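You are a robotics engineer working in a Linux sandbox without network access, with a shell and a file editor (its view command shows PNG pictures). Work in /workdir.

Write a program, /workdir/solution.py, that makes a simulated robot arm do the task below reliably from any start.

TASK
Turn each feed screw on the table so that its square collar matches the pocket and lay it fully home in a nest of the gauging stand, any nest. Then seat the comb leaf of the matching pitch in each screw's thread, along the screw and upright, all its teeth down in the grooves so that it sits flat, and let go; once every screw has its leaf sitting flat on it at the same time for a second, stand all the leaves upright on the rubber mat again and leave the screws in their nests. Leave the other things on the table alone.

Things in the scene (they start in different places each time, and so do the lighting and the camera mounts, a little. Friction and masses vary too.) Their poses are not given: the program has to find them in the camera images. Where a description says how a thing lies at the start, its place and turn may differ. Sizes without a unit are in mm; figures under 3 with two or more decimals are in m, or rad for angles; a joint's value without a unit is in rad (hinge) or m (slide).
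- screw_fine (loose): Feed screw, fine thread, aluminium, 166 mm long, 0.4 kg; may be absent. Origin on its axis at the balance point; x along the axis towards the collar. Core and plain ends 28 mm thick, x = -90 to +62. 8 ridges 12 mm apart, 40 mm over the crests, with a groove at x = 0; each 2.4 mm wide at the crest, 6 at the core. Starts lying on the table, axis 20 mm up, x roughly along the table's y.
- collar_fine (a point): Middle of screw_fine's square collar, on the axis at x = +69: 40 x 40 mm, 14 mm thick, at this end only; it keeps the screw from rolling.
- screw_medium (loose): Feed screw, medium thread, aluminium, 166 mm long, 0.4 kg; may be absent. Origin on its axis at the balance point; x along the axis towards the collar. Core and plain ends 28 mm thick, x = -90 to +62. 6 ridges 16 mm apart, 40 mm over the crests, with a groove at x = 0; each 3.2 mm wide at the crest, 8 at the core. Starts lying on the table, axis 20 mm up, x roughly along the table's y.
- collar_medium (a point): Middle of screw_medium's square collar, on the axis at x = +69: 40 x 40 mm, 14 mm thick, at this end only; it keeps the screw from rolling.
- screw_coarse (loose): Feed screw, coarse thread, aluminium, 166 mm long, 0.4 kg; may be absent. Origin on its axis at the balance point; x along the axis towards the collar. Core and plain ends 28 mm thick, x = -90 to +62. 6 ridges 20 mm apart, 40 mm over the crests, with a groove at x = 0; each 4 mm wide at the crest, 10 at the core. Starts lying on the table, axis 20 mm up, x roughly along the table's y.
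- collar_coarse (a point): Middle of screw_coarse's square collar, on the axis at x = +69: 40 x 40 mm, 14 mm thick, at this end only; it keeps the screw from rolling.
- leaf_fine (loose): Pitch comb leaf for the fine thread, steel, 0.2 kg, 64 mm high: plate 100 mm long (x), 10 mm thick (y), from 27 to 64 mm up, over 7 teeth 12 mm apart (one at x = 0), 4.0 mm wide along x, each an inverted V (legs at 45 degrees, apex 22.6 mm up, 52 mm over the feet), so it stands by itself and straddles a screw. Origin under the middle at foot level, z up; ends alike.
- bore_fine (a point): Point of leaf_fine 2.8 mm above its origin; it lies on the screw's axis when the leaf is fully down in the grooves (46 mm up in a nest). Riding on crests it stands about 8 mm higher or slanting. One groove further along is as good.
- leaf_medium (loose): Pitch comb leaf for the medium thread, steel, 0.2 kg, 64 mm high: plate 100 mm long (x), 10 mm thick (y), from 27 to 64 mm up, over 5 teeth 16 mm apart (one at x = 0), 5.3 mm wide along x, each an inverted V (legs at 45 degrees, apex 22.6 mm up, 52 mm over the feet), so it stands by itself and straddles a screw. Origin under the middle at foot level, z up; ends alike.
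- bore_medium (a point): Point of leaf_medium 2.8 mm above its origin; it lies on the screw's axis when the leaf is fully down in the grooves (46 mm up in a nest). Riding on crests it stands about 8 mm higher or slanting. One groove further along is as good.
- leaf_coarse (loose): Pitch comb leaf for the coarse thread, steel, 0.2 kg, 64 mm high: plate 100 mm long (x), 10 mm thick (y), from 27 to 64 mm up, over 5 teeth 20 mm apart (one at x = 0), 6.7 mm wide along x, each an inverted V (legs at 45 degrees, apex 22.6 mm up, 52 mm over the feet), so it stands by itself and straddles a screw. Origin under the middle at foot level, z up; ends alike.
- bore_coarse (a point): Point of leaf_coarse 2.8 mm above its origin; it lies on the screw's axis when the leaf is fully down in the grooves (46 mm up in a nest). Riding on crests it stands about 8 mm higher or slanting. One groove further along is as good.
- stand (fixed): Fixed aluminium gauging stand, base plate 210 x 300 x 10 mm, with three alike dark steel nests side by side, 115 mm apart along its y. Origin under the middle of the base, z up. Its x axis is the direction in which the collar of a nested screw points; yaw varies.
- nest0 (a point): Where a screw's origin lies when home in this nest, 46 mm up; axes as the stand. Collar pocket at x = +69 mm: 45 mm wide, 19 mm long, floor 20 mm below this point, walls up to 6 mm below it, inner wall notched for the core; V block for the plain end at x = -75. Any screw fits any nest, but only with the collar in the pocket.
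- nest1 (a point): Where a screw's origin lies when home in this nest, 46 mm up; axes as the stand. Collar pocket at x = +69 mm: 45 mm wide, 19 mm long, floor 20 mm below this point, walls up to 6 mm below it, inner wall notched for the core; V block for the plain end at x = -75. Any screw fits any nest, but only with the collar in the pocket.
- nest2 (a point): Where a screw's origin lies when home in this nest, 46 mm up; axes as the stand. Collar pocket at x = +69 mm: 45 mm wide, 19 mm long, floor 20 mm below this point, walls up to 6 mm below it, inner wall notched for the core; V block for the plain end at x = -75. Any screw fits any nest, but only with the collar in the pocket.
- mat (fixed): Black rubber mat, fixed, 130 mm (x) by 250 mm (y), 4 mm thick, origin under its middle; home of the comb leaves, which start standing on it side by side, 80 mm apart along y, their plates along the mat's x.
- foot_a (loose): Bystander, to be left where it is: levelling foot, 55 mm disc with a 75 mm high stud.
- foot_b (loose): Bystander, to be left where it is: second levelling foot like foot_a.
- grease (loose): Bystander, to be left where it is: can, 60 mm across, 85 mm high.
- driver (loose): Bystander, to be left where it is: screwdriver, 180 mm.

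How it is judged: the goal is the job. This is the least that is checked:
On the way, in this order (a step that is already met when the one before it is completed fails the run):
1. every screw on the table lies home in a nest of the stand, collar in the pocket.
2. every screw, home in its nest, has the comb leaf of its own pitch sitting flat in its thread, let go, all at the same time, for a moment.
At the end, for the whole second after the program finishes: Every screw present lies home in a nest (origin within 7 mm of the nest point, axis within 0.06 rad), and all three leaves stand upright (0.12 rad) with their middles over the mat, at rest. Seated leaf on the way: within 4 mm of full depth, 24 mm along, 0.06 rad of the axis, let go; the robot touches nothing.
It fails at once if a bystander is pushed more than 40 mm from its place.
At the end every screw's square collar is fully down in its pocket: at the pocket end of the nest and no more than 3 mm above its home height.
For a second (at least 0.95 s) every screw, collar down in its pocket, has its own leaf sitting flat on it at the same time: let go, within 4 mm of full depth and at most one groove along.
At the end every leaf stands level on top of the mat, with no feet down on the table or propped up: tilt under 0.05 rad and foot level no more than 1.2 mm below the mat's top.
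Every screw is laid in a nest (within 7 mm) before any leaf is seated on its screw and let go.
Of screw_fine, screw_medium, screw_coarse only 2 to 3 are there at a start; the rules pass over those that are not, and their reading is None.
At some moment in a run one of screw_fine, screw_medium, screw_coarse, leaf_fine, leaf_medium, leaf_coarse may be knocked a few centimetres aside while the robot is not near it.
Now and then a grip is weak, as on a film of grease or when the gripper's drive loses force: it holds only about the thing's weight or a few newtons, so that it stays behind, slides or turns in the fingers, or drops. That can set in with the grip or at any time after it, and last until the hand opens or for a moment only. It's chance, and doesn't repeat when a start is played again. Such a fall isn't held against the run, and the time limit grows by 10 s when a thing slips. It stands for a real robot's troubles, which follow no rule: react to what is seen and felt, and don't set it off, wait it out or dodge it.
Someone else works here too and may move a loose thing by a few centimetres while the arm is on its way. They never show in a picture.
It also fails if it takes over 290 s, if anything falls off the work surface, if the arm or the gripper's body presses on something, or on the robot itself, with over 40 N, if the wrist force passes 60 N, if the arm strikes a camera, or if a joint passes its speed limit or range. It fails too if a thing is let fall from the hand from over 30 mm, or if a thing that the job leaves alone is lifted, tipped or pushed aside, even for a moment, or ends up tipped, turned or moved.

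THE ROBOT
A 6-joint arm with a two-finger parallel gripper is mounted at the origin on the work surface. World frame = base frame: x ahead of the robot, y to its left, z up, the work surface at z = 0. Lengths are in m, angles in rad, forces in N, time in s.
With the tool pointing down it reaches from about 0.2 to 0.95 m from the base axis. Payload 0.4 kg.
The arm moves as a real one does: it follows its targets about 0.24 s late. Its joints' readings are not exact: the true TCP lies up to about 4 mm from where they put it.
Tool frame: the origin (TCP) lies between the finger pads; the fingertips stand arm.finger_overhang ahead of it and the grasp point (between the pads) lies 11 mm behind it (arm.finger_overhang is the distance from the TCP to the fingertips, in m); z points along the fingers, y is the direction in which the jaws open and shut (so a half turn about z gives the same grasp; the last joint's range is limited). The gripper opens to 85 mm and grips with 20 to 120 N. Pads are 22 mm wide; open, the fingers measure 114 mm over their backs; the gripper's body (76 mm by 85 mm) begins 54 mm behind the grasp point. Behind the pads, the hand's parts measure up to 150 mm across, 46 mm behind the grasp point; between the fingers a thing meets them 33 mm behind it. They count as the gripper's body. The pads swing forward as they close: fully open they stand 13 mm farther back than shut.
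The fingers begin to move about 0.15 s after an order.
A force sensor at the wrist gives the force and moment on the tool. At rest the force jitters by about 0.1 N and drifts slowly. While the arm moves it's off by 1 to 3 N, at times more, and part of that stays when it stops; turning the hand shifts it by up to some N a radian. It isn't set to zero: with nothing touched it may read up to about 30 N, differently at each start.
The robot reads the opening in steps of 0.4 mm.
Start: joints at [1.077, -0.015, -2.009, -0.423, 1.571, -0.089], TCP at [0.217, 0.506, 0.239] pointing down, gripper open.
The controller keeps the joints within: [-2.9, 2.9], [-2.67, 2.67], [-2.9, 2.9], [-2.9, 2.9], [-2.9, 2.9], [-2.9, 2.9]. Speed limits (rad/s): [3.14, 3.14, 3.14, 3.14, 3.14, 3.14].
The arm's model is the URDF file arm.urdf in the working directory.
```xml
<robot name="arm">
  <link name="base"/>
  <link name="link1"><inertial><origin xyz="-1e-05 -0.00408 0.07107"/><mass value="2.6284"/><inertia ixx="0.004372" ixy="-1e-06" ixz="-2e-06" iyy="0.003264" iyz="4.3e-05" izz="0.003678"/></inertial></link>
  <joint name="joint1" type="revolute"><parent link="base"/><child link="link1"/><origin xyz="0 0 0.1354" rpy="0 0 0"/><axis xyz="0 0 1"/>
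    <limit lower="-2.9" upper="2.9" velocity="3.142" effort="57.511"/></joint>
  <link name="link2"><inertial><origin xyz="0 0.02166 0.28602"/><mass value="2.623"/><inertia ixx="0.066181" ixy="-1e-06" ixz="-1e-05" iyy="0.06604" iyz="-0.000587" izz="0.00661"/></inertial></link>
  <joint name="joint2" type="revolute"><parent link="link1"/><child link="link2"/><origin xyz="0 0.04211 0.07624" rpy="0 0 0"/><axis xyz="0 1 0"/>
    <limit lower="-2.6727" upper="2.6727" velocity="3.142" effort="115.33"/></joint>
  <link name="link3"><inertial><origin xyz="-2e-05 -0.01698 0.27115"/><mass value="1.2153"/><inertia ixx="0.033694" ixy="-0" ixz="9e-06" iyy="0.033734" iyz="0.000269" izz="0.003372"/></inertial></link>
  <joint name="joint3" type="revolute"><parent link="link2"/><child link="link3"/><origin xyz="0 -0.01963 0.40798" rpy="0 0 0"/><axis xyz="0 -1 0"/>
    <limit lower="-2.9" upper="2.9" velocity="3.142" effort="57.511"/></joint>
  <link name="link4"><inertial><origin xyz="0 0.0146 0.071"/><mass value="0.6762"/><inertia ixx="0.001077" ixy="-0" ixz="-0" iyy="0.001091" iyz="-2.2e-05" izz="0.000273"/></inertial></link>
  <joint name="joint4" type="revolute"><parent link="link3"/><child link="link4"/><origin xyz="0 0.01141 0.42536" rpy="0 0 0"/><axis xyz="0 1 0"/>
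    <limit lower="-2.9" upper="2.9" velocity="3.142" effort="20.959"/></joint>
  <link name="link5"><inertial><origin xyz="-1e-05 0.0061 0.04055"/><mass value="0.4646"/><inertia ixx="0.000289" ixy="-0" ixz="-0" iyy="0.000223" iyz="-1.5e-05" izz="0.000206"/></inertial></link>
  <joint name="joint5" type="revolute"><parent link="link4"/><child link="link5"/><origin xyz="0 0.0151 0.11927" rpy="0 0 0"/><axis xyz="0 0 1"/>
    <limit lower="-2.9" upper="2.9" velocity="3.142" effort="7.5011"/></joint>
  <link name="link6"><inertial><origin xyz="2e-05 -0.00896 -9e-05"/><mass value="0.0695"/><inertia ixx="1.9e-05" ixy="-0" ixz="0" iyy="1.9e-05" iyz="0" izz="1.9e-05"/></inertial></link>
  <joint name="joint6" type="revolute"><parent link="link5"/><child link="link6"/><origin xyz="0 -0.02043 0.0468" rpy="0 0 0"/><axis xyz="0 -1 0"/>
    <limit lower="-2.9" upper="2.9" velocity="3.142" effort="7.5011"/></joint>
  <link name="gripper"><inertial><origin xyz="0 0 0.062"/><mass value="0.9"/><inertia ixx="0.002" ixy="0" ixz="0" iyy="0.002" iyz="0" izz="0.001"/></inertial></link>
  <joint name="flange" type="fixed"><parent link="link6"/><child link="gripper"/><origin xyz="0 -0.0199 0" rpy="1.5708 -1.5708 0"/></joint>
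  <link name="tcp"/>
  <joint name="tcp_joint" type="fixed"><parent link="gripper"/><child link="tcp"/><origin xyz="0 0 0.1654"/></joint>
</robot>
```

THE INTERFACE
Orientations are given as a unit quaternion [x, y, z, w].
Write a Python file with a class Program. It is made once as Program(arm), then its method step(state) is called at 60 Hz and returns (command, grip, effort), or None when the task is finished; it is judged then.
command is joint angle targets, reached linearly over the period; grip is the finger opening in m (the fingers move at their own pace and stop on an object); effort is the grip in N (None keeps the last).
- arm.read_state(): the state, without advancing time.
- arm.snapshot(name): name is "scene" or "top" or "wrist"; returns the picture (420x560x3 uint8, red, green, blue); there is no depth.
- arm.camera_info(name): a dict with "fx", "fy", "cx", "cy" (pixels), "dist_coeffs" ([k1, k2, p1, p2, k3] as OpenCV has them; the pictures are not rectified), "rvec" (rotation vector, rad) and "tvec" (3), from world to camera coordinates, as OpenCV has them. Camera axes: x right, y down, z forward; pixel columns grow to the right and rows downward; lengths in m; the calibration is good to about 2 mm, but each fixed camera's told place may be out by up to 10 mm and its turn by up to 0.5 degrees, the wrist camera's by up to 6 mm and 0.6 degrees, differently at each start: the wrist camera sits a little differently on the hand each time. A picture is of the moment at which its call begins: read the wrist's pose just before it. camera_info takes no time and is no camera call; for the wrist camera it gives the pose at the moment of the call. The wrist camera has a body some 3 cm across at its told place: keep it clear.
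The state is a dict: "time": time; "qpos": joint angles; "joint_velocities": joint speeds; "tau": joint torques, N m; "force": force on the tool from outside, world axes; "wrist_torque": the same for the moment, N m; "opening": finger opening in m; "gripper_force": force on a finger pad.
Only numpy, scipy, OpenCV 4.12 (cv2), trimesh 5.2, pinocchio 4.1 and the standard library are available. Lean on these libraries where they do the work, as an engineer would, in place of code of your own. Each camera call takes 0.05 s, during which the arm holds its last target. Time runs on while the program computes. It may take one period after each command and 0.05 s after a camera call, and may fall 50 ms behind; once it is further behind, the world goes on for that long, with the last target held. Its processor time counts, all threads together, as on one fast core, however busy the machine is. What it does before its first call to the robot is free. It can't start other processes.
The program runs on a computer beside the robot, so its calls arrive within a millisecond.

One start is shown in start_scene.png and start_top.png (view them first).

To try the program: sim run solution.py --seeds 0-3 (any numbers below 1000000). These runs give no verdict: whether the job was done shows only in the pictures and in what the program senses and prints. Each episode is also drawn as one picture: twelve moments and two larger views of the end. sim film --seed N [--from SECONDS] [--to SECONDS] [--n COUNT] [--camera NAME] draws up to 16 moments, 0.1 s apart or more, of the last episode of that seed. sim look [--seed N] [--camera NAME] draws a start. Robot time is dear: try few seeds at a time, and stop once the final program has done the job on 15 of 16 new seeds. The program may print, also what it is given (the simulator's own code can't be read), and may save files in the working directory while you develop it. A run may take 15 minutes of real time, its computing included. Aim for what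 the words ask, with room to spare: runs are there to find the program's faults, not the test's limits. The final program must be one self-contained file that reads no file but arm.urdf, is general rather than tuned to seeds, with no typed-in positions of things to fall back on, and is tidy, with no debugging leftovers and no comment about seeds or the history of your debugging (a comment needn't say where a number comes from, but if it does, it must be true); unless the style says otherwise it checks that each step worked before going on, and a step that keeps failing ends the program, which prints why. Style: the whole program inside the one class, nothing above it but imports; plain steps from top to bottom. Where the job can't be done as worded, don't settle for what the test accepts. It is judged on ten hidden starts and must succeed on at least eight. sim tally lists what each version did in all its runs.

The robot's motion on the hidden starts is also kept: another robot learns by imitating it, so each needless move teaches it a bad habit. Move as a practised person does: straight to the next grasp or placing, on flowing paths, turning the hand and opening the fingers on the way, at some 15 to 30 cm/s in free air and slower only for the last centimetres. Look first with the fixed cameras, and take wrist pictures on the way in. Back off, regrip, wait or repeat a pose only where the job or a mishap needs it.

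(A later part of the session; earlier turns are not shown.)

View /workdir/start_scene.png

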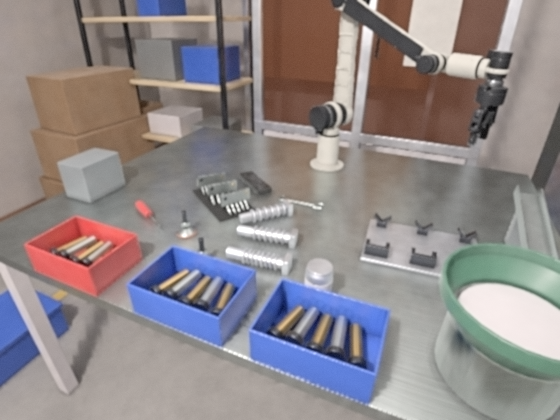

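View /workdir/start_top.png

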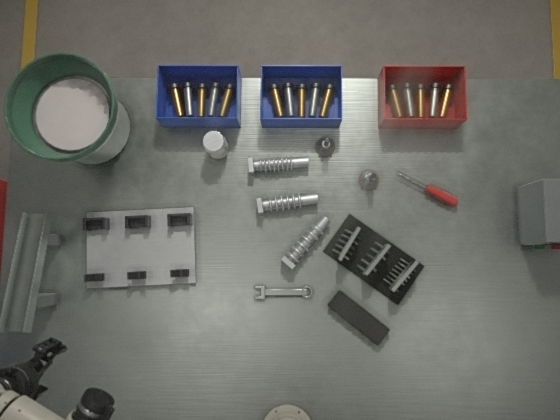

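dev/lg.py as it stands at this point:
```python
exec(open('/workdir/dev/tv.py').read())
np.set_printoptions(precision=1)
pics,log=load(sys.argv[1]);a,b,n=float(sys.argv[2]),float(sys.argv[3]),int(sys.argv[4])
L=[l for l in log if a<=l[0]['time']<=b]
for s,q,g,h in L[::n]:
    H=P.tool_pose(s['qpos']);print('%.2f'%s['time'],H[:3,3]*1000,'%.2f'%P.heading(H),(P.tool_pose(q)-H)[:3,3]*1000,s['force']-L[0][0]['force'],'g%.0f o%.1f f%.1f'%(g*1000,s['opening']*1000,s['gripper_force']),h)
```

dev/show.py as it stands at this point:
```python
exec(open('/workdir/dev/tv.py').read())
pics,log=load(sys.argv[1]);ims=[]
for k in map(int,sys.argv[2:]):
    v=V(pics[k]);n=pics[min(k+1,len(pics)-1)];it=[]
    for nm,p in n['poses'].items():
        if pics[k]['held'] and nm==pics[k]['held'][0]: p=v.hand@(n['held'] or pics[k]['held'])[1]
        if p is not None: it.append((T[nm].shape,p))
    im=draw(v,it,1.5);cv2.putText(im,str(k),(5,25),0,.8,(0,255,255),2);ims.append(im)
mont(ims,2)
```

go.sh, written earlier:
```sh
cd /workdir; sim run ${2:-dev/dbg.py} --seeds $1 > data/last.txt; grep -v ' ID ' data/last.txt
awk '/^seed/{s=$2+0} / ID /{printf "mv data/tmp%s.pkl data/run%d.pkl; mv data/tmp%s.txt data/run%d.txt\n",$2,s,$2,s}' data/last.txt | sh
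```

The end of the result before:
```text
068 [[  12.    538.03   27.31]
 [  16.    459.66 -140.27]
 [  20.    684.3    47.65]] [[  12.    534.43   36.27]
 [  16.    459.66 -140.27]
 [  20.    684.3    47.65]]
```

```bash
cd /workdir && sh dev/go.sh 102-105
```

```text
seed 102: ran (119.77 s, 5.03 s of it while the program computed)
  peaks (forces smoothed over 0.04 s; joint_speed as a share of its limit): {'wrist_N': 13.04, 'joint_speed': 0.64}; upsets: ['screw_fine was moved 26 mm at 2.7 s', 'leaf_fine knocked at 11.2 s']
  printed:
    0.5 s: found screw_fine, screw_medium, screw_coarse
    8.5 s: screw_fine has been moved
    17.4 s: leaf_fine has left its place
    27.0 s: leaf_fine slipped out of the fingers
    36.2 s: leaf_fine slipped out of the fingers
    48.5 s: leaf_fine has been set straight
    55.9 s: leaf_fine has left its place
    90.5 s: every screw has its leaf sitting flat on it
    118.3 s: done: the screws are in their nests and the leaves stand on the mat
seed 103: ran (54.13 s, 0.48 s of it while the program computed)
  peaks (forces smoothed over 0.04 s; joint_speed as a share of its limit): {'wrist_N': 11.41, 'joint_speed': 0.47}; upsets: ['screw_medium was moved 18 mm at 2.7 s', 'leaf_medium knocked at 24.1 s']
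  printed:
    0.7 s: found screw_medium, screw_coarse
    8.6 s: screw_medium has been moved
    26.1 s: leaf_medium has been moved
    36.7 s: every screw has its leaf sitting flat on it
    52.7 s: done: the screws are in their nests and the leaves stand on the mat
seed 104: ran (82.66 s, 0.51 s of it while the program computed)
  peaks (forces smoothed over 0.04 s; joint_speed as a share of its limit): {'wrist_N': 11.83, 'joint_speed': 0.44}; upsets: ['screw_fine knocked at 30.0 s']
  printed:
    0.7 s: found screw_medium, screw_fine, screw_coarse
    54.9 s: every screw has its leaf sitting flat on it
    81.2 s: done: the screws are in their nests and the leaves stand on the mat
seed 105: ran (64.33 s, 0.44 s of it while the program computed)
  peaks (forces smoothed over 0.04 s; joint_speed as a share of its limit): {'wrist_N': 11.27, 'joint_speed': 0.47}; upsets: ['screw_medium was moved 29 mm at 3.1 s', 'leaf_fine knocked at 30.1 s']
  printed:
    0.7 s: found screw_medium, screw_coarse
    36.1 s: leaf_fine has been moved
    37.9 s: every screw has its leaf sitting flat on it
    62.9 s: done: the screws are in their nests and the leaves stand on the mat
seed 102 drawn, picture: /workdir/pics/film_140_102.png
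seed 103 drawn, picture: /workdir/pics/film_140_103.png
seed 104 drawn, picture: /workdir/pics/film_140_104.png
seed 105 drawn, picture: /workdir/pics/film_140_105.png
4 run
```

```bash
cd /workdir && grep -v ' hunt ' data/run102.txt | cut -c1-170 | awk '$1>17 && $1<66'; echo; awk '$1>35' data/run105.txt | grep -v ' top '| cut -c1-170; awk '$1>30 && $1<45' data/run104.txt | grep screw_fine | cut -c1-170
```

View /workdir/pics/film_140_102.png

```text
17.13 #11 down screw_medium [ 0.1  0.1 -1.8 -0.5 -1.4 -0.4]
17.32 #12 top screw_fine False 0.21 0.54 0 [0. 0.] 0.19 [  -1.     9.9    0.    -0.     0.  -100. ]
17.35 #12 top leaf_fine False 0.07 0.07 0.21 [ 6.4 -3.4]
17.35 #12 ** leaf_fine has left its place
17.40 #12 top leaf_medium False 0.52 0.32 0.03 [0. 0.]
17.42 #12 top leaf_coarse False 0.71 0.66 0.05 [-0.  0.] 0.70 [-0.  0.  0.  0. -0. -0.]
17.75 #13 spot screw_medium 0.01 [ 0.1  0.7 -0.8 -0.1  0.5  3. ] 0.64 0.64 0.82 z 45.97
21.66 #14 hunted [ 598.4 -331.4   30.6 2717.    -2.  1977.8] 0.89 1.00 0.79 (0.01, 0.01, 0.01, 0.2, 0.2, 0.1)
21.66 #14 plan leaf_fine table 7.35 [ 602.4 -322.5   35.4 1148.6  877.8    3.1] 43.79
23.85 #15 spot mat 0.03 [-1.   0.7  1.4 40.1  2.3 -0.3] 0.92 0.92 1.00 z 1.08
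23.93 #15 spot leaf_fine 0.06 [ 1.  -1.7 -0.2 28.1 -4.4 -4. ] 0.89 0.89 1.00 z 29.12
24.38 #16 spot leaf_fine 0.02 [  0.1  -0.8  -0.2 -46.2  -0.5   7.2] 0.62 0.62 1.00 z 28.50
27.00 #16 ** leaf_fine slipped out of the fingers
28.25 #17 hunted [ 613.8 -301.2   35.5 2641.3  -83.8 1197.5] 0.44 1.00 0.39 (0.01, 0.01, 0.01, 0.2, 0.2, 0.1)
30.83 #18 hunted [ 597.7 -329.3   32.  2725.6    6.4 1917.4] 0.48 1.00 0.48 (0.004, 0.004, 0.001, 0.01, 0.008, 0.05)
30.83 #18 plan leaf_fine table 5.98 [ 601.4 -320.7   37.3 1148.   817.4   -9.4] 50.72
33.01 #19 spot leaf_fine 0.06 [ -0.2  -5.1  -0.9  19.4  -2.4 -12.5] 0.82 0.82 1.00 z 27.50
33.56 #20 spot leaf_fine 0.02 [ 0.6  0.6  0.1  6.6 -3.1 22.7] 0.66 0.66 1.00 z 28.03
36.17 #20 ** leaf_fine slipped out of the fingers
37.36 #21 hunted [ 614.7 -346.4   25.7 1091.1  -81.8 1784.8] 0.38 1.00 0.34 (0.01, 0.01, 0.01, 0.2, 0.2, 0.1)
39.81 #22 hunted [  602.8  -322.     30.4 -3302.6    19.1  1923.2] 0.53 1.00 0.53 (0.004, 0.004, 0.001, 0.01, 0.008, 0.05)
39.81 #22 plan leaf_fine table 5.97 [ 604.6 -310.2   33.6 1398.8  523.1  -22. ] 62.16
41.73 #23 spot leaf_fine 0.06 [ 0.5 -4.2 -0.8 10.4  0.8 22.3] 0.68 0.68 1.00 z 26.76
42.12 #24 spot leaf_fine 0.02 [ -0.9  -0.7  -1.3  17.8  19.8 -46.1] 0.70 0.70 1.00 z 26.55
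46.54 #25 grip leaf_fine [ 0.1  1.2 -1.2  1.2  2.1  6.5] 0.73 0.93
48.09 #25 down leaf_fine [-0.3 -0.3 -1.8 -0.7  0.5 -1.3]
48.27 #26 top screw_fine False 0.21 0.44 0 [0. 0.] 0.19 [  -1.     9.9    0.    -0.     0.  -100. ]
48.29 #26 top screw_medium False 0.36 0.63 0 [0. 0.] 0.36 [ 0.  0.  0. -0. -0. -0.]
48.36 #26 top screw_coarse False 0.43 0.61 0 [-0.2  2. ] 0.42 [-0.2  2.  -0.   0.   0.   0. ]
48.41 #26 top leaf_medium False 0.51 0.29 0.03 [-0.  0.]
48.44 #26 top leaf_coarse False 0.70 0.57 0.05 [ 2.6 -1. ] 0.69 [ 2.6 -1.  -0.   0.  -0.  -0. ]
48.54 #26 ** leaf_fine has been set straight
48.54 #26 plan screw_fine nest 6.24 [631.1 -70.5  17.6 543.   -0.    0. ] 55.26
50.19 #27 spot screw_fine 0.06 [ -1.5   3.1  -1.7  -0.7   5.  -11.3] 0.70 0.70 0.95 z 18.93
50.58 #28 spot screw_fine 0.02 [ 0.3 -0.  -0.  -0.4 -2.6  0.7] 0.66 0.66 0.92 z 18.92
53.66 #29 grip screw_fine [-0.1 -0.1  0.1  0.  -0.1  0.4] 0.56 0.49
53.73 #29 spot stand 0.00 [-0.7  1.4 -0.7 11.1 -8.2 -1.5] 0.65 0.65 0.25 z 0.08
54.09 #30 grip screw_fine [ 0.   0.1 -0.2  0.  -0.5  0.4] 0.55 0.49
54.09 #30 spot stand 0.00 [  0.9  -0.8  -2.3 -15.2   8.7   1.4] 0.91 0.91 0.19 z -2.20
55.62 #30 down screw_fine [ 0.6  0.2  1.1 -0.6 -2.   0.6]
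55.81 #31 top screw_coarse False 0.42 0.60 0 [-0.  0.] 0.41 [-0.  0.  0.  0.  0.  0.]
55.86 #31 top leaf_fine False 0.03 0.29 0.20 [2. 6.]
55.86 #31 ** leaf_fine has left its place
55.91 #31 top leaf_medium False 0.52 0.31 0.03 [0. 0.]
55.94 #31 top leaf_coarse False 0.70 0.58 0.05 [ 2.6 -1. ] 0.69 [ 2.6 -1.  -0.   0.  -0.  -0. ]
56.27 #32 spot screw_fine 0.01 [ 1.   0.1  0.3 -0.  -0.4  2.9] 0.53 0.53 0.63 z 44.10
61.59 #33 hunted [474.4   3.5  -1.2  43.2  -9.   12.1] 0.64 1.00 0.64 (0.004, 0.004, 0.001, 0.01, 0.008, 0.05)
61.59 #33 plan leaf_coarse screw 3.91 [ 486.3 -503.    50.3 -417.8    0.     0. ] 30.56
63.76 #34 spot leaf_coarse 0.06 [ 0.3 -1.5 -0.5  3.   5.2 -1.8] 0.77 0.77 1.00 z 7.77
64.09 #35 spot leaf_coarse 0.02 [-0.5  0.3 -0.8 -0.4  3.   0.2] 0.75 0.74 0.98 z 6.96

35.95 #23 down leaf_medium [ 0.4 -0.1 -1.3  0.1 -1.1 -0.6]
36.12 #24 ** leaf_fine has been moved
36.53 #25 spot leaf_medium 0.01 [ 0.5 -0.8 -0.5 -3.2 -3.2  2.7] 0.54 0.54 0.79 z 41.71
37.85 #27 spot leaf_medium 0.01 [ 0.5 -0.4 -0.2 -7.4 -1.7  1.9] 0.50 0.50 0.98 z 41.48
37.92 #27 spot leaf_coarse 0.01 [  0.4   0.8   0.2 -11.5  -0.    4.3] 0.74 0.74 0.84 z 40.95
37.92 #27 ** every screw has its leaf sitting flat on it
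37.92 #27 plan leaf_fine mat 0.79 [ 509.5 -388.8   43.1 -579.4    0.     0. ] 80.50
40.52 #28 spot leaf_fine 0.06 [-0.9  0.1  0.2 -1.8 -0.5 55.9] 0.75 0.75 0.98 z 1.36
40.75 #29 spot leaf_fine 0.02 [ 1.1 -0.5  0.   3.2  1.5 12.5] 0.87 0.87 0.99 z 1.38
42.62 #30 grip leaf_fine [ 0.2 -0.  -0.   2.6  5.8  2.1] 0.83 0.48
42.68 #30 spot mat 0.00 [ 0.6 -0.2  0.3  0.7 -8.5  6.8] 1.19 1.19 0.72 z -1.97
44.10 #30 down leaf_fine [-0.6  0.1 -0.4  0.3  1.9 -4.9]
44.72 #32 spot leaf_fine 0.01 [-0.9  0.3  0.1  5.2  3.5  2.9] 0.77 0.76 0.77 z 1.91
44.72 #32 plan leaf_medium mat 1.16 [459.7 244.2  83.5  13.1  -0.    0. ] 19.37
47.38 #33 spot leaf_medium 0.06 [ -0.1   1.4   0.2 -15.7  -1.2   1.8] 0.62 0.62 0.74 z 41.68
47.73 #34 spot leaf_medium 0.02 [ 0.5 -0.8 -0.2 21.2 -0.9 -2.8] 0.53 0.53 0.98 z 41.47
51.28 #35 grip leaf_medium [-0.7  0.2 -0.2 -3.2 -7.7  3.1] 0.71 0.46
51.28 #35 spot mat 0.00 [-1.2  0.1 -0.5  1.7 -1.  -0.8] 1.09 1.09 0.73 z -2.47
52.70 #35 down leaf_medium [-0.5 -0.1  0.8  1.6  1.2 -4.7]
53.32 #37 spot leaf_medium 0.01 [-0.4  0.   0.1  3.8  4.   2.7] 0.71 0.71 0.79 z 1.65
53.32 #37 plan leaf_coarse mat 1.16 [459.  361.3  83.   13.6  -0.    0. ] 19.33
55.80 #38 spot leaf_coarse 0.06 [-0.1  0.5 -0.   7.1 -0.7  0.7] 0.73 0.73 0.67 z 40.93
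56.17 #39 spot leaf_coarse 0.02 [ 0.6 -1.3 -0.1  1.3 -0.7  0.3] 0.69 0.69 0.98 z 40.81
60.33 #40 grip leaf_coarse [-0.5  0.2  0.  -3.1 -5.9  4.5] 0.74 0.47
60.43 #40 spot mat 0.00 [ 0.2  0.2 -0.1  1.2  1.6  0.4] 1.13 1.13 0.79 z -2.60
61.82 #40 down leaf_coarse [-0.5  0.1  0.5 -0.6 -2.2 -5. ]
62.40 #42 spot leaf_coarse 0.01 [-0.1  0.5  0.2 -0.6  2.  -0.5] 0.72 0.72 0.78 z 1.55
62.90 #44 spot leaf_fine 0.05 [-0.7  0.6  0.1  0.2 -3.1 -2.4] 0.88 0.88 0.76 z 2.01
62.92 #44 spot leaf_medium 0.05 [-0.2 -1.  -0.   0.9 -0.6 -0.5] 0.86 0.86 0.76 z 1.65
62.92 #44 spot leaf_coarse 0.05 [-0.5 -0.1  0.1  3.8  0.7 -3.6] 0.81 0.81 0.97 z 1.70
62.92 #44 ** done: the screws are in their nests and the leaves stand on the mat
33.19 #24 top screw_fine False 0.32 0.60 0 [1.7 2.3] 0.32 [ 1.7  2.3 -0.   0.   0.  -0. ]
43.74 #30 top screw_fine False 0.30 0.65 0 [2.  0.3] 0.30 [ 2.   0.3 -0.   0.   0.  -0. ]
```

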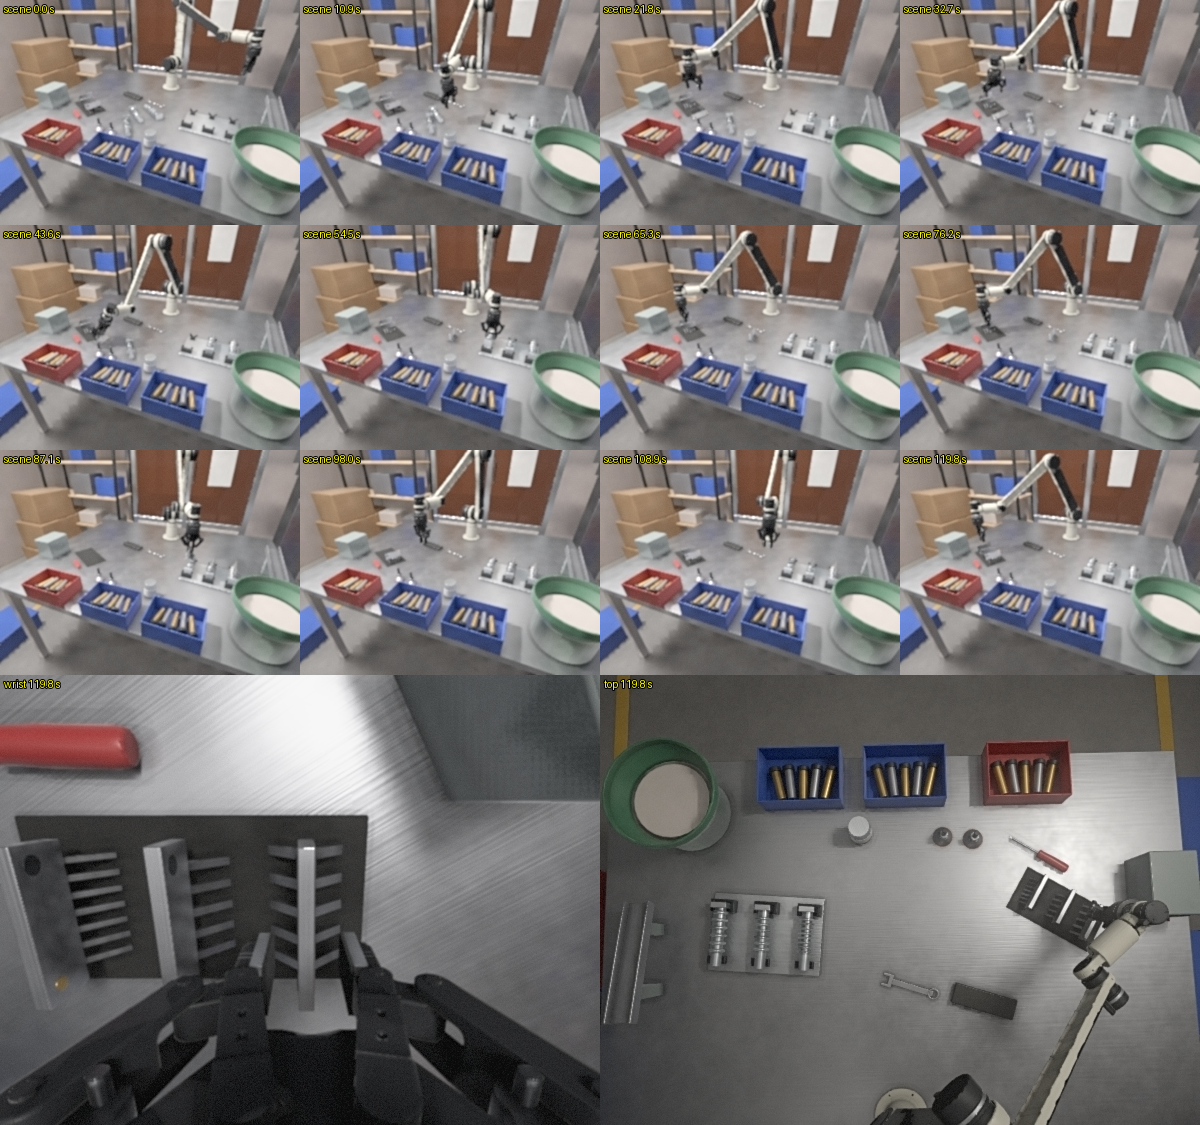

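```bash
cd /workdir && python3 dev/lg.py 102 24.9 27.1 6; echo; python3 dev/lg.py 102 34.3 36.2 6; echo;  python3 dev/lg.py 102 43 44.8 8; echo; python3 dev/lg.py 102 47.8 49.2 5; python3 dev/show.py 102 15 16 17 20 24 25
```

View /workdir/pics/a.png

```text
24.90 [ 609.6 -303.2   50.7] 1.14 [ 0.1 -0.7  0.4] [0. 0. 0.] g85 o85.0 f0.0 None
25.00 [ 609.  -304.4   50.6] 1.14 [-0.5 -2.  -1.7] [0.1 0.3 0.1] g85 o85.0 f0.0 None
25.10 [ 609.3 -304.5   50.9] 1.14 [-1.8 -4.2 -4. ] [0.3 0.5 0.3] g85 o85.0 f0.0 None
25.20 [ 609.8 -305.    51.3] 1.14 [-3.3 -5.8 -6.4] [0.4 0.3 0.3] g85 o85.0 f0.0 None
25.30 [ 609.2 -306.5   49.7] 1.14 [-3.6 -6.4 -6.7] [0.1 0.1 0. ] g85 o85.0 f0.0 None
25.40 [ 607.8 -308.9   47.1] 1.14 [-3.2 -6.1 -6.1] [-0.2 -0.   0.4] g85 o85.0 f0.0 None
25.50 [ 606.5 -311.4   44.7] 1.14 [-2.8 -5.8 -5.5] [-0.  -0.  -0.5] g85 o85.0 f0.0 None
25.60 [ 605.3 -313.7   42.4] 1.14 [-2.6 -5.5 -5.2] [0.3 0.4 0.3] g85 o85.0 f0.0 None
25.70 [ 604.2 -316.    40.3] 1.14 [-2.5 -5.3 -4.9] [0.5 0.3 0.2] g85 o85.0 f0.0 None
25.80 [ 603.2 -318.2   38.3] 1.14 [-2.4 -5.1 -4.7] [ 0.4 -0.   0. ] g85 o85.0 f0.0 None
25.90 [ 602.3 -320.3   36.3] 1.14 [-1.7 -3.7 -3.4] [ 0.6 -0.1 -0. ] g85 o85.0 f0.0 None
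26.00 [ 601.3 -322.2   34.7] 1.14 [-0.6 -1.4 -1.4] [ 0.2  0.1 -0.2] g85 o85.0 f0.0 None
26.10 [ 600.4 -324.    33.8] 1.14 [ 0.4  0.6 -0.4] [-0.2  0.5  0.1] g0 o85.0 f0.0 None
26.20 [ 599.9 -325.1   33.6] 1.14 [ 0.9  1.7 -0.2] [ 0.4 -0.5  0.2] g0 o83.8 f0.0 None
26.30 [ 600.8 -324.3   34.3] 1.14 [-0.   0.9 -0.8] [ 0.8 -1.2  2.4] g0 o73.8 f69.6 None
26.40 [ 600.8 -324.3   34.2] 1.14 [0.1 0.9 2.5] [ 0.8 -0.6  2.5] g0 o73.8 f69.5 leaf_fine
26.50 [ 600.8 -324.3   34.2] 1.14 [ 0.1  0.9 16.7] [ 0.7 -0.3  3. ] g0 o73.8 f69.6 leaf_fine
26.60 [ 599.1 -324.1   35.3] 1.14 [ 1.7  0.7 37.9] [ 0.9 -1.2 -1.4] g0 o75.8 f8.0 leaf_fine
26.70 [ 599.2 -324.1   46.5] 1.14 [ 1.   2.2 45.3] [-0.1  0.3 -1.3] g0 o75.8 f4.5 leaf_fine
26.80 [ 600.1 -323.8   64.1] 1.14 [-2.4  9.4 33.4] [ 0.8 -0.3 -0.3] g0 o71.0 f0.0 leaf_fine
26.90 [ 600.2 -321.5   79.5] 1.14 [-7.2 20.5 15.6] [ 1.7 -1.1  1.2] g0 o56.7 f0.0 leaf_fine
27.00 [ 598.3 -315.3   88.2] 1.13 [-10.2  28.4   5. ] [-0.2 -0.4  0.2] g32 o41.5 f0.0 None
27.10 [ 594.7 -305.    91.2] 1.12 [-6.6 18.1  2. ] [-0.8 -0.1  0. ] g32 o25.5 f0.0 None

34.31 [ 608.4 -303.2   51.8] 1.15 [-2.  -5.3 -4.4] [0. 0. 0.] g85 o85.0 f0.0 None
34.41 [ 608.2 -305.4   50.6] 1.15 [-2.6 -5.2 -5.2] [0.6 0.  0.2] g85 o85.0 f0.0 None
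34.51 [ 607.8 -307.7   49.2] 1.15 [-3.1 -4.9 -5.8] [0.3 0.  0. ] g85 o85.0 f0.0 None
34.61 [ 607.4 -310.    47.7] 1.14 [-3.6 -4.6 -6.4] [ 0.3 -0.2 -0.1] g85 o85.0 f0.0 None
34.71 [ 606.2 -311.9   45.3] 1.14 [-3.2 -4.6 -6. ] [-0.2 -0.1 -0.1] g85 o85.0 f0.0 None
34.81 [ 604.9 -313.8   42.9] 1.15 [-2.8 -4.7 -5.6] [ 0.7 -0.4 -0.2] g85 o85.0 f0.0 None
34.91 [ 603.7 -315.7   40.6] 1.15 [-2.5 -4.8 -5.4] [ 0.3  0.  -0.2] g85 o85.0 f0.0 None
35.01 [ 602.7 -317.7   38.4] 1.15 [-2.3 -4.8 -5.1] [-0.2 -0.1 -0.1] g85 o85.0 f0.0 None
35.11 [ 601.7 -319.6   36.3] 1.15 [-1.7 -3.5 -3.7] [ 0.2 -0.4 -0.4] g85 o85.0 f0.0 None
35.21 [ 600.8 -321.4   34.5] 1.15 [-0.6 -1.4 -1.6] [-0.2 -0.1 -0.4] g85 o85.0 f0.0 None
35.31 [ 600.  -323.    33.5] 1.15 [ 0.3  0.4 -0.4] [ 0.1 -0.3 -0.3] g0 o85.0 f0.0 None
35.41 [ 599.4 -324.4   33.4] 1.14 [ 1.   1.8 -0.2] [-0.3 -0.9 -0.2] g0 o83.8 f0.0 None
35.51 [ 600.3 -323.6   33.9] 1.15 [ 0.   1.  -0.8] [ 0.6 -1.3  1.4] g0 o73.8 f69.6 None
35.61 [ 600.2 -323.6   33.9] 1.15 [0.1 1.  2.4] [ 0.5 -0.9  2. ] g0 o73.8 f69.5 leaf_fine
35.71 [ 600.1 -323.6   33.7] 1.15 [ 0.2  1.  16.8] [ 0.7 -1.1  0.9] g0 o74.6 f39.2 leaf_fine
35.81 [ 598.6 -323.3   34.8] 1.15 [ 1.8  0.7 38. ] [-0.1 -0.8 -2.6] g0 o75.0 f27.0 leaf_fine
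35.91 [ 598.5 -323.    45.7] 1.15 [ 1.3  2.  46. ] [ 0.6 -0.1 -2.4] g0 o75.0 f14.9 leaf_fine
36.01 [ 599.5 -322.7   63.7] 1.15 [-2.3  9.2 33.9] [-0.1  0.2 -0.2] g0 o67.4 f0.0 leaf_fine
36.11 [ 599.8 -320.5   79.5] 1.14 [-7.4 20.5 15.9] [-0.7 -0.4  0.6] g0 o52.7 f0.0 leaf_fine

43.01 [ 606.3 -299.4   53.7] 1.42 [-0.8 -3.9 -6. ] [0. 0. 0.] g85 o85.0 f0.0 None
43.14 [ 605.3 -301.1   50.1] 1.42 [-0.1 -4.1 -5.9] [ 0.3 -0.4  0.3] g85 o85.0 f0.0 None
43.27 [ 604.2 -303.    46. ] 1.42 [ 0.7 -4.2 -5.3] [ 0.2 -0.1  0.3] g85 o85.0 f0.0 None
43.41 [ 603.9 -305.1   42.5] 1.42 [ 0.8 -4.2 -5.3] [ 0.2 -0.1 -0.1] g85 o85.0 f0.0 None
43.54 [ 604.2 -307.3   39.7] 1.42 [ 0.2 -3.9 -5.9] [-0.  -0.1 -0.2] g85 o85.0 f0.0 None
43.67 [ 604.3 -309.4   36.5] 1.42 [-0.2 -3.8 -6.2] [-0.  -0.   0.5] g85 o85.0 f0.0 None
43.81 [ 604.2 -311.4   33.2] 1.42 [-0.2 -2.6 -4.5] [ 0.  -0.5 -0.1] g85 o85.0 f0.0 None
43.94 [ 603.9 -313.1   30.6] 1.42 [ 0.2 -0.6 -1.2] [-0.  -0.6 -0.5] g0 o85.0 f0.0 None
44.08 [ 603.5 -314.5   29.7] 1.42 [ 0.6  0.9 -0.3] [ 0.3 -0.1  0.1] g0 o85.0 f0.0 None
44.21 [ 604.  -315.3   30.5] 1.41 [ 0.1  1.6 -1.1] [ 0.2 -1.1  2.8] g0 o74.2 f68.7 None
44.34 [ 604.  -315.3   30.4] 1.41 [0.1 1.6 5.7] [-0.9  0.1  3.5] g0 o74.2 f69.1 leaf_fine
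44.48 [ 603.5 -315.    30.7] 1.41 [ 0.6  1.3 30.5] [ 0.6 -0.5 -2.9] g0 o74.2 f70.1 leaf_fine
44.61 [ 603.6 -314.3   42.9] 1.42 [-0.2  2.4 47.3] [ 0.6 -0.5 -3.7] g0 o74.2 f70.2 leaf_fine
44.74 [ 604.5 -313.6   66.8] 1.42 [-6.2 14.5 33.9] [-0.4 -0.5 -1.9] g0 o74.2 f70.2 leaf_fine

47.81 [476.8  12.5  20.7] 1.56 [ 0. -0. -4.] [0. 0. 0.] g0 o74.2 f70.3 leaf_fine
47.89 [476.8  12.5  19. ] 1.56 [ 0.  -0.  -3.4] [ 0.2 -0.4  0.3] g0 o74.2 f70.3 leaf_fine
47.98 [476.9  12.4  17.9] 1.56 [-0.   0.  -3.2] [0.4 0.2 0.1] g0 o74.2 f70.3 leaf_fine
48.06 [477.   12.3  17. ] 1.56 [-0.2  0.1 -3. ] [-1.3 -0.5  2.8] g0 o74.2 f70.5 leaf_fine
48.19 [477.1  12.   16.1] 1.56 [-0.   0.2  0.6] [-3.5  0.   6.6] g85 o74.2 f70.5 None
48.27 [477.2  12.   16.1] 1.56 [-0.1  0.2  0.6] [ 0.6 -0.3  1.7] g85 o77.4 f0.0 None
48.36 [476.8  11.8  15.7] 1.55 [ 0.2 -3.9  3.1] [ 1.5 -2.6 -2.1] g85 o85.0 f2.0 None
48.44 [476.4  11.   15.6] 1.56 [  0.6 -14.3   8.9] [ 0.9 -0.5  0.2] g85 o85.0 f1.0 None
48.52 [474.6   9.9  15.9] 1.55 [  2.2 -28.4  16.3] [-0.3  0.4  0.3] g85 o85.0 f0.4 None
48.61 [474.9   3.7  19.4] 1.55 [  1.9 -31.7  20.8] [0.7 0.5 0.7] g56 o85.0 f0.4 None
48.69 [475.8  -6.1  25. ] 1.56 [  1.7 -22.9  26.8] [ 0.6 -0.2  2.1] g56 o85.0 f0.0 None
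48.77 [476.2 -16.   32.1] 1.55 [  5.3 -11.5  35.9] [-0.3  0.4  1. ] g56 o75.0 f0.0 None
48.86 [477.1 -21.9  41.7] 1.55 [11.9 -6.9 44.4] [ 0.1 -0.6  1.4] g56 o63.4 f0.0 None
48.94 [480.9 -25.7  55.2] 1.53 [18.3 -6.2 40.1] [-0.3 -1.   2. ] g56 o56.3 f0.0 None
49.02 [486.9 -29.3  69. ] 1.50 [24.1 -6.  27.8] [0.8 0.2 2.6] g56 o55.9 f0.0 None
49.11 [494.7 -32.5  79.2] 1.45 [27.3 -6.  14.8] [ 1.3 -0.2  3.8] g56 o55.9 f0.0 None
49.19 [503.7 -35.5  84.8] 1.39 [28.8 -6.1  7.8] [-0.3  0.8  2.3] g56 o55.9 f0.0 None
```

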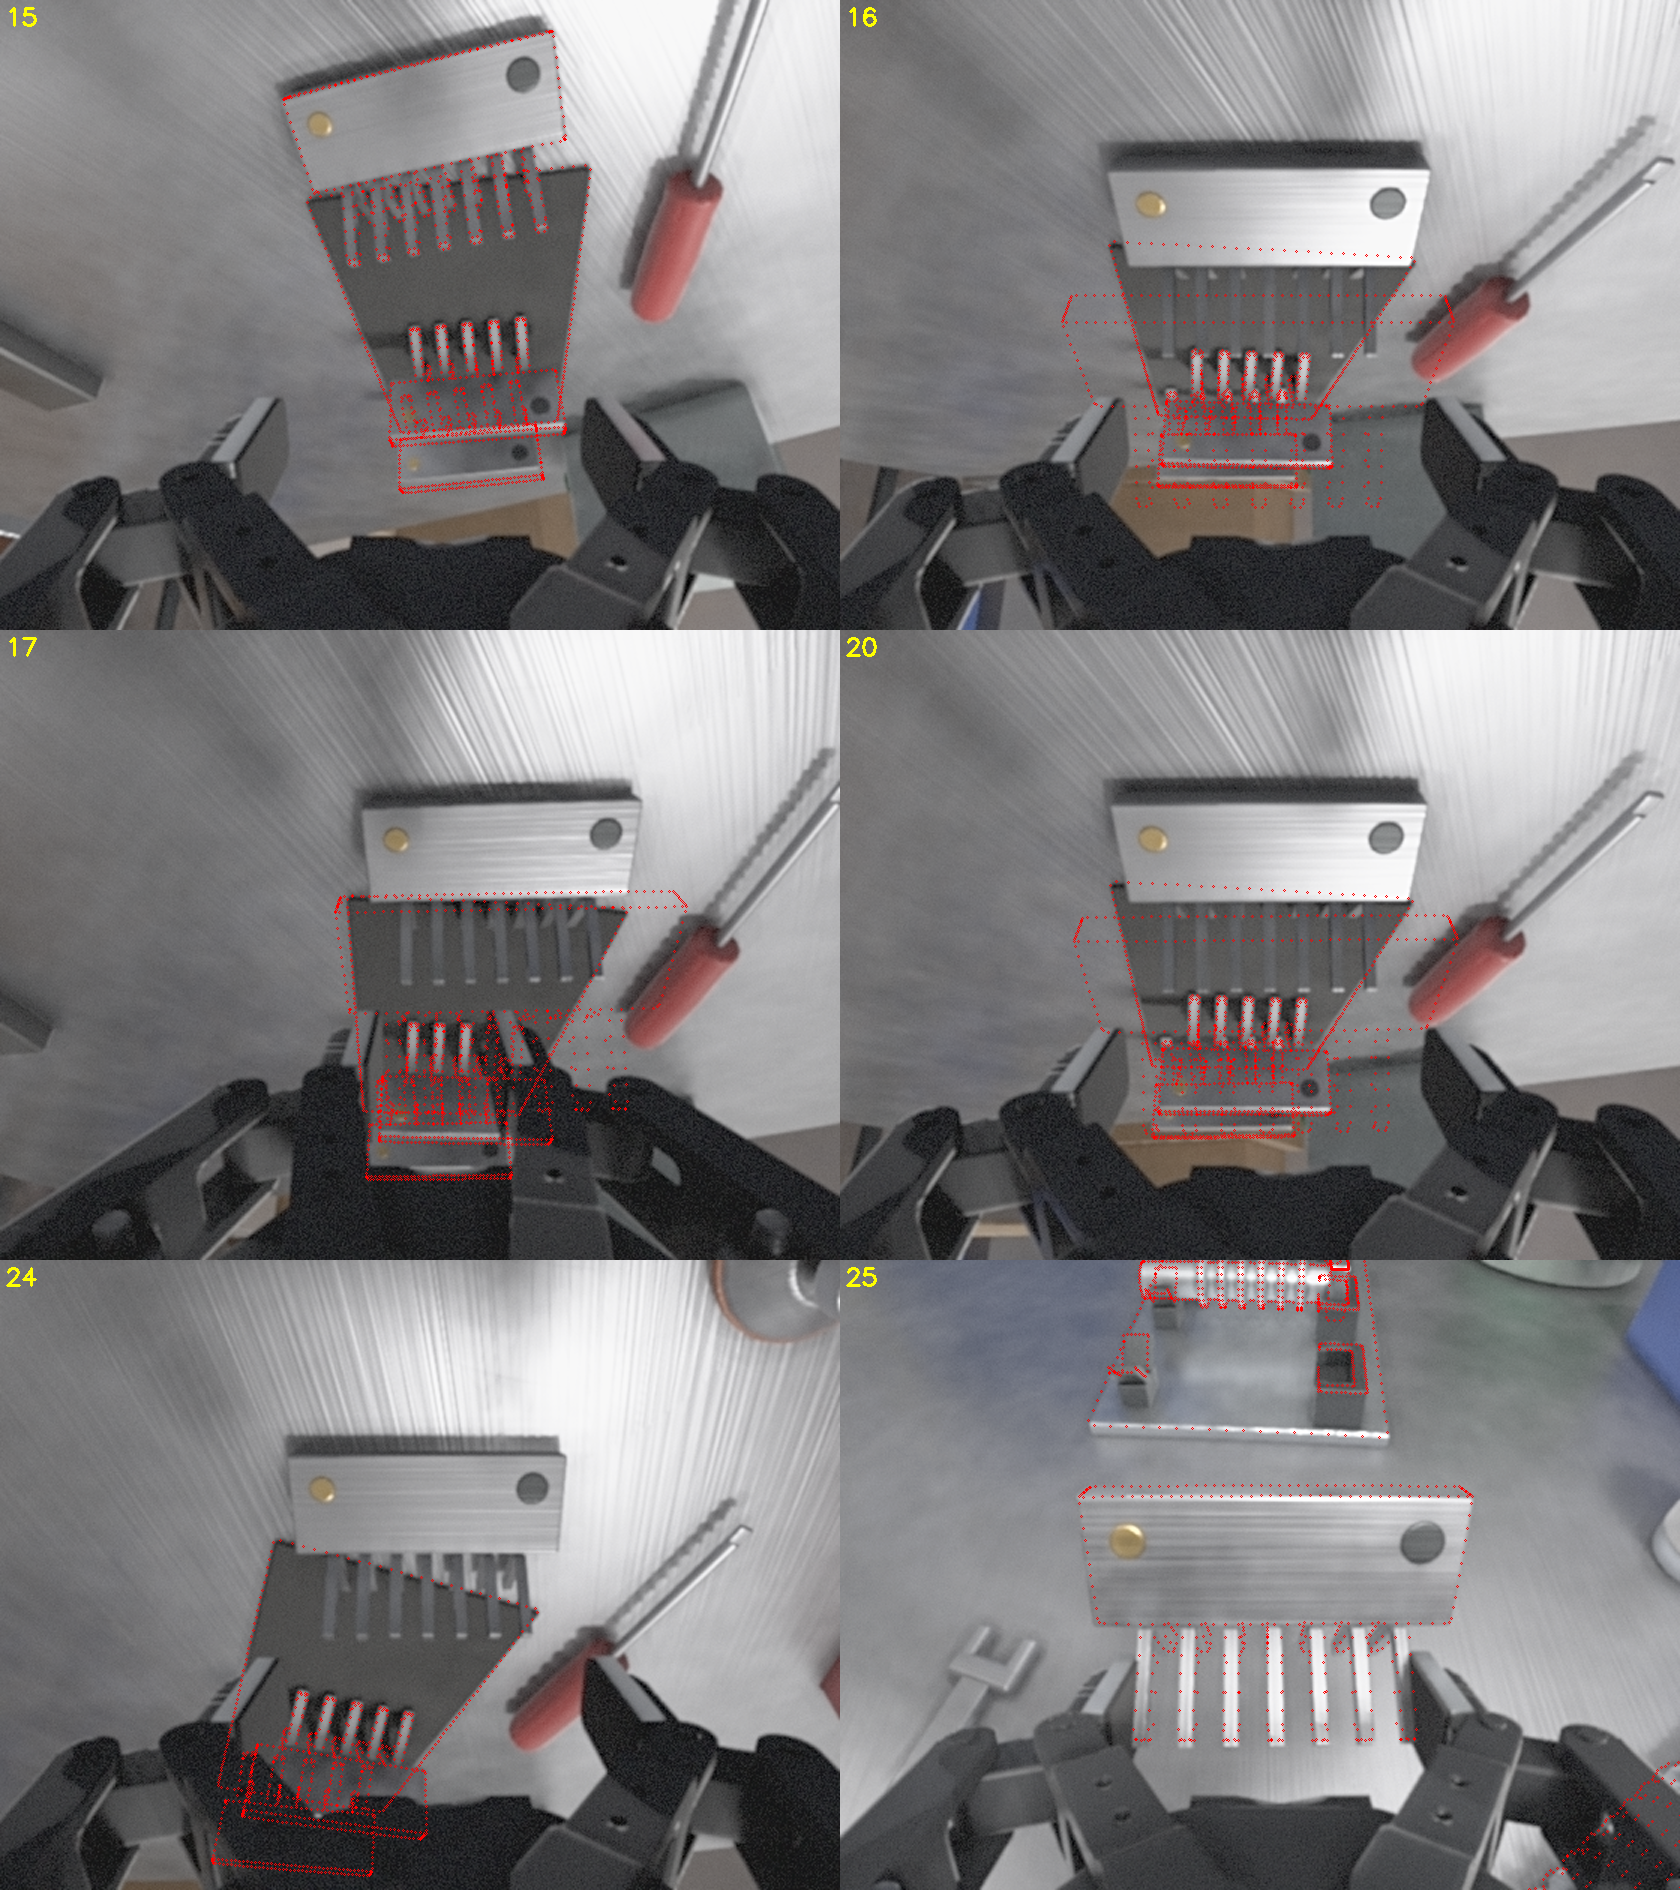

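```bash
cd /workdir && awk '$1>34' data/run1.txt | grep leaf_fine | cut -c1-170; grep -h ' top leaf.*True' data/run{1,2,3,4,5,9,26,42,60,89,100,101,102,103,104,105}.txt | awk '{print $4,$6,$7,$8}' | sort -k2 -n | head -20; python3 - <<'E'
import pickle
pics,log=pickle.load(open('/workdir/data/run1.pkl','rb'))
print([(k,p['cam'],round(p['state']['time'],1)) for k,p in enumerate(pics)][28:])
E
```

```text
34.35 #27 spot leaf_fine 0.01 [  0.6   0.   -0.3 -11.3  -1.6   3.3] 0.49 0.49 0.97 z 41.38
34.40 #27 plan leaf_fine mat 0.82 [458.5 228.9  83.4 182.9  -0.    0. ] 19.18
34.78 #28 spot leaf_fine 0.06 [ 0.   0.  -0.2  0.4 -0.9 -1.4] 0.46 0.46 0.97 z 41.17
34.88 #29 spot leaf_fine 0.02 [ 0.   0.  -0.1  1.3  0.6  0.4] 0.44 0.44 0.97 z 41.03
38.12 #30 grip leaf_fine [-0.6  0.  -0.1 -5.1 -0.7 -1.7] 0.72 0.49
39.57 #30 down leaf_fine [-0.3 -0.1 -0.   4.  -2.4 -0.5]
40.20 #32 spot leaf_fine 0.01 [-0.7 -0.2 -0.2 -0.2  2.3  1.5] 0.75 0.75 0.78 z 1.38
48.58 #36 top leaf_fine False 0.10 0.35 0.16 [-3.4 -2.1] 0.44 [  46.2  -20.4    0.1    0.8    0.4 -200. ]
48.58 #36 ** leaf_fine has been moved
48.90 #37 plan leaf_fine mat 0.46 [ 442.5 -161.    43.8 -765.9    0.     0. ] 54.03
49.83 #38 spot leaf_fine 0.06 [ 1.4 -0.8 -0.1 -0.5  2.  36.6] 0.82 0.81 0.60 z 1.73
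50.25 #39 spot leaf_fine 0.02 [-0.1 -0.  -0.1  0.1  1.8 -8. ] 0.74 0.74 0.99 z 1.59
52.13 #40 grip leaf_fine [-0.1 -0.  -0.4 -0.2  8.2  0.1] 0.74 0.50
53.57 #40 down leaf_fine [-0.4  0.  -0.2  0.2  1.1 -1.7]
54.13 #42 spot leaf_fine 0.01 [-0.9 -0.3 -0.2  0.3  1.7 -3.8] 0.74 0.74 0.78 z 1.43
leaf_coarse 0.07 0.59 0.38
leaf_coarse 0.10 0.62 0.26
leaf_medium 0.19 0.55 0.15
leaf_fine 0.24 0.44 0.16
leaf_coarse 0.27 0.76 0.16
leaf_medium 0.27 0.64 0.13
leaf_coarse 0.29 0.39 0.07
leaf_coarse 0.29 0.42 0.09
leaf_fine 0.29 0.18 0.08
leaf_fine 0.29 0.21 0.07
leaf_fine 0.29 0.21 0.07
leaf_fine 0.29 0.21 0.07
leaf_fine 0.29 0.35 0.15
leaf_medium 0.30 0.66 0.19
leaf_coarse 0.31 0.69 0.13
leaf_coarse 0.31 0.71 0.18
leaf_fine 0.31 0.60 0.09
leaf_fine 0.31 0.60 0.09
leaf_fine 0.31 0.66 0.07
leaf_medium 0.31 0.40 0.12
[(28, 'wrist', 34.7), (29, 'wrist', 34.8), (30, 'wrist', 38.1), (31, 'top', 39.6), (32, 'wrist', 40.0), (33, 'wrist', 42.3), (34, 'wrist', 42.7), (35, 'wrist', 46.8), (36, 'top', 48.4), (37, 'wrist', 48.8), (38, 'wrist', 49.7), (39, 'wrist', 50.1), (40, 'wrist', 52.1), (41, 'top', 53.6), (42, 'wrist', 54.0)]
```

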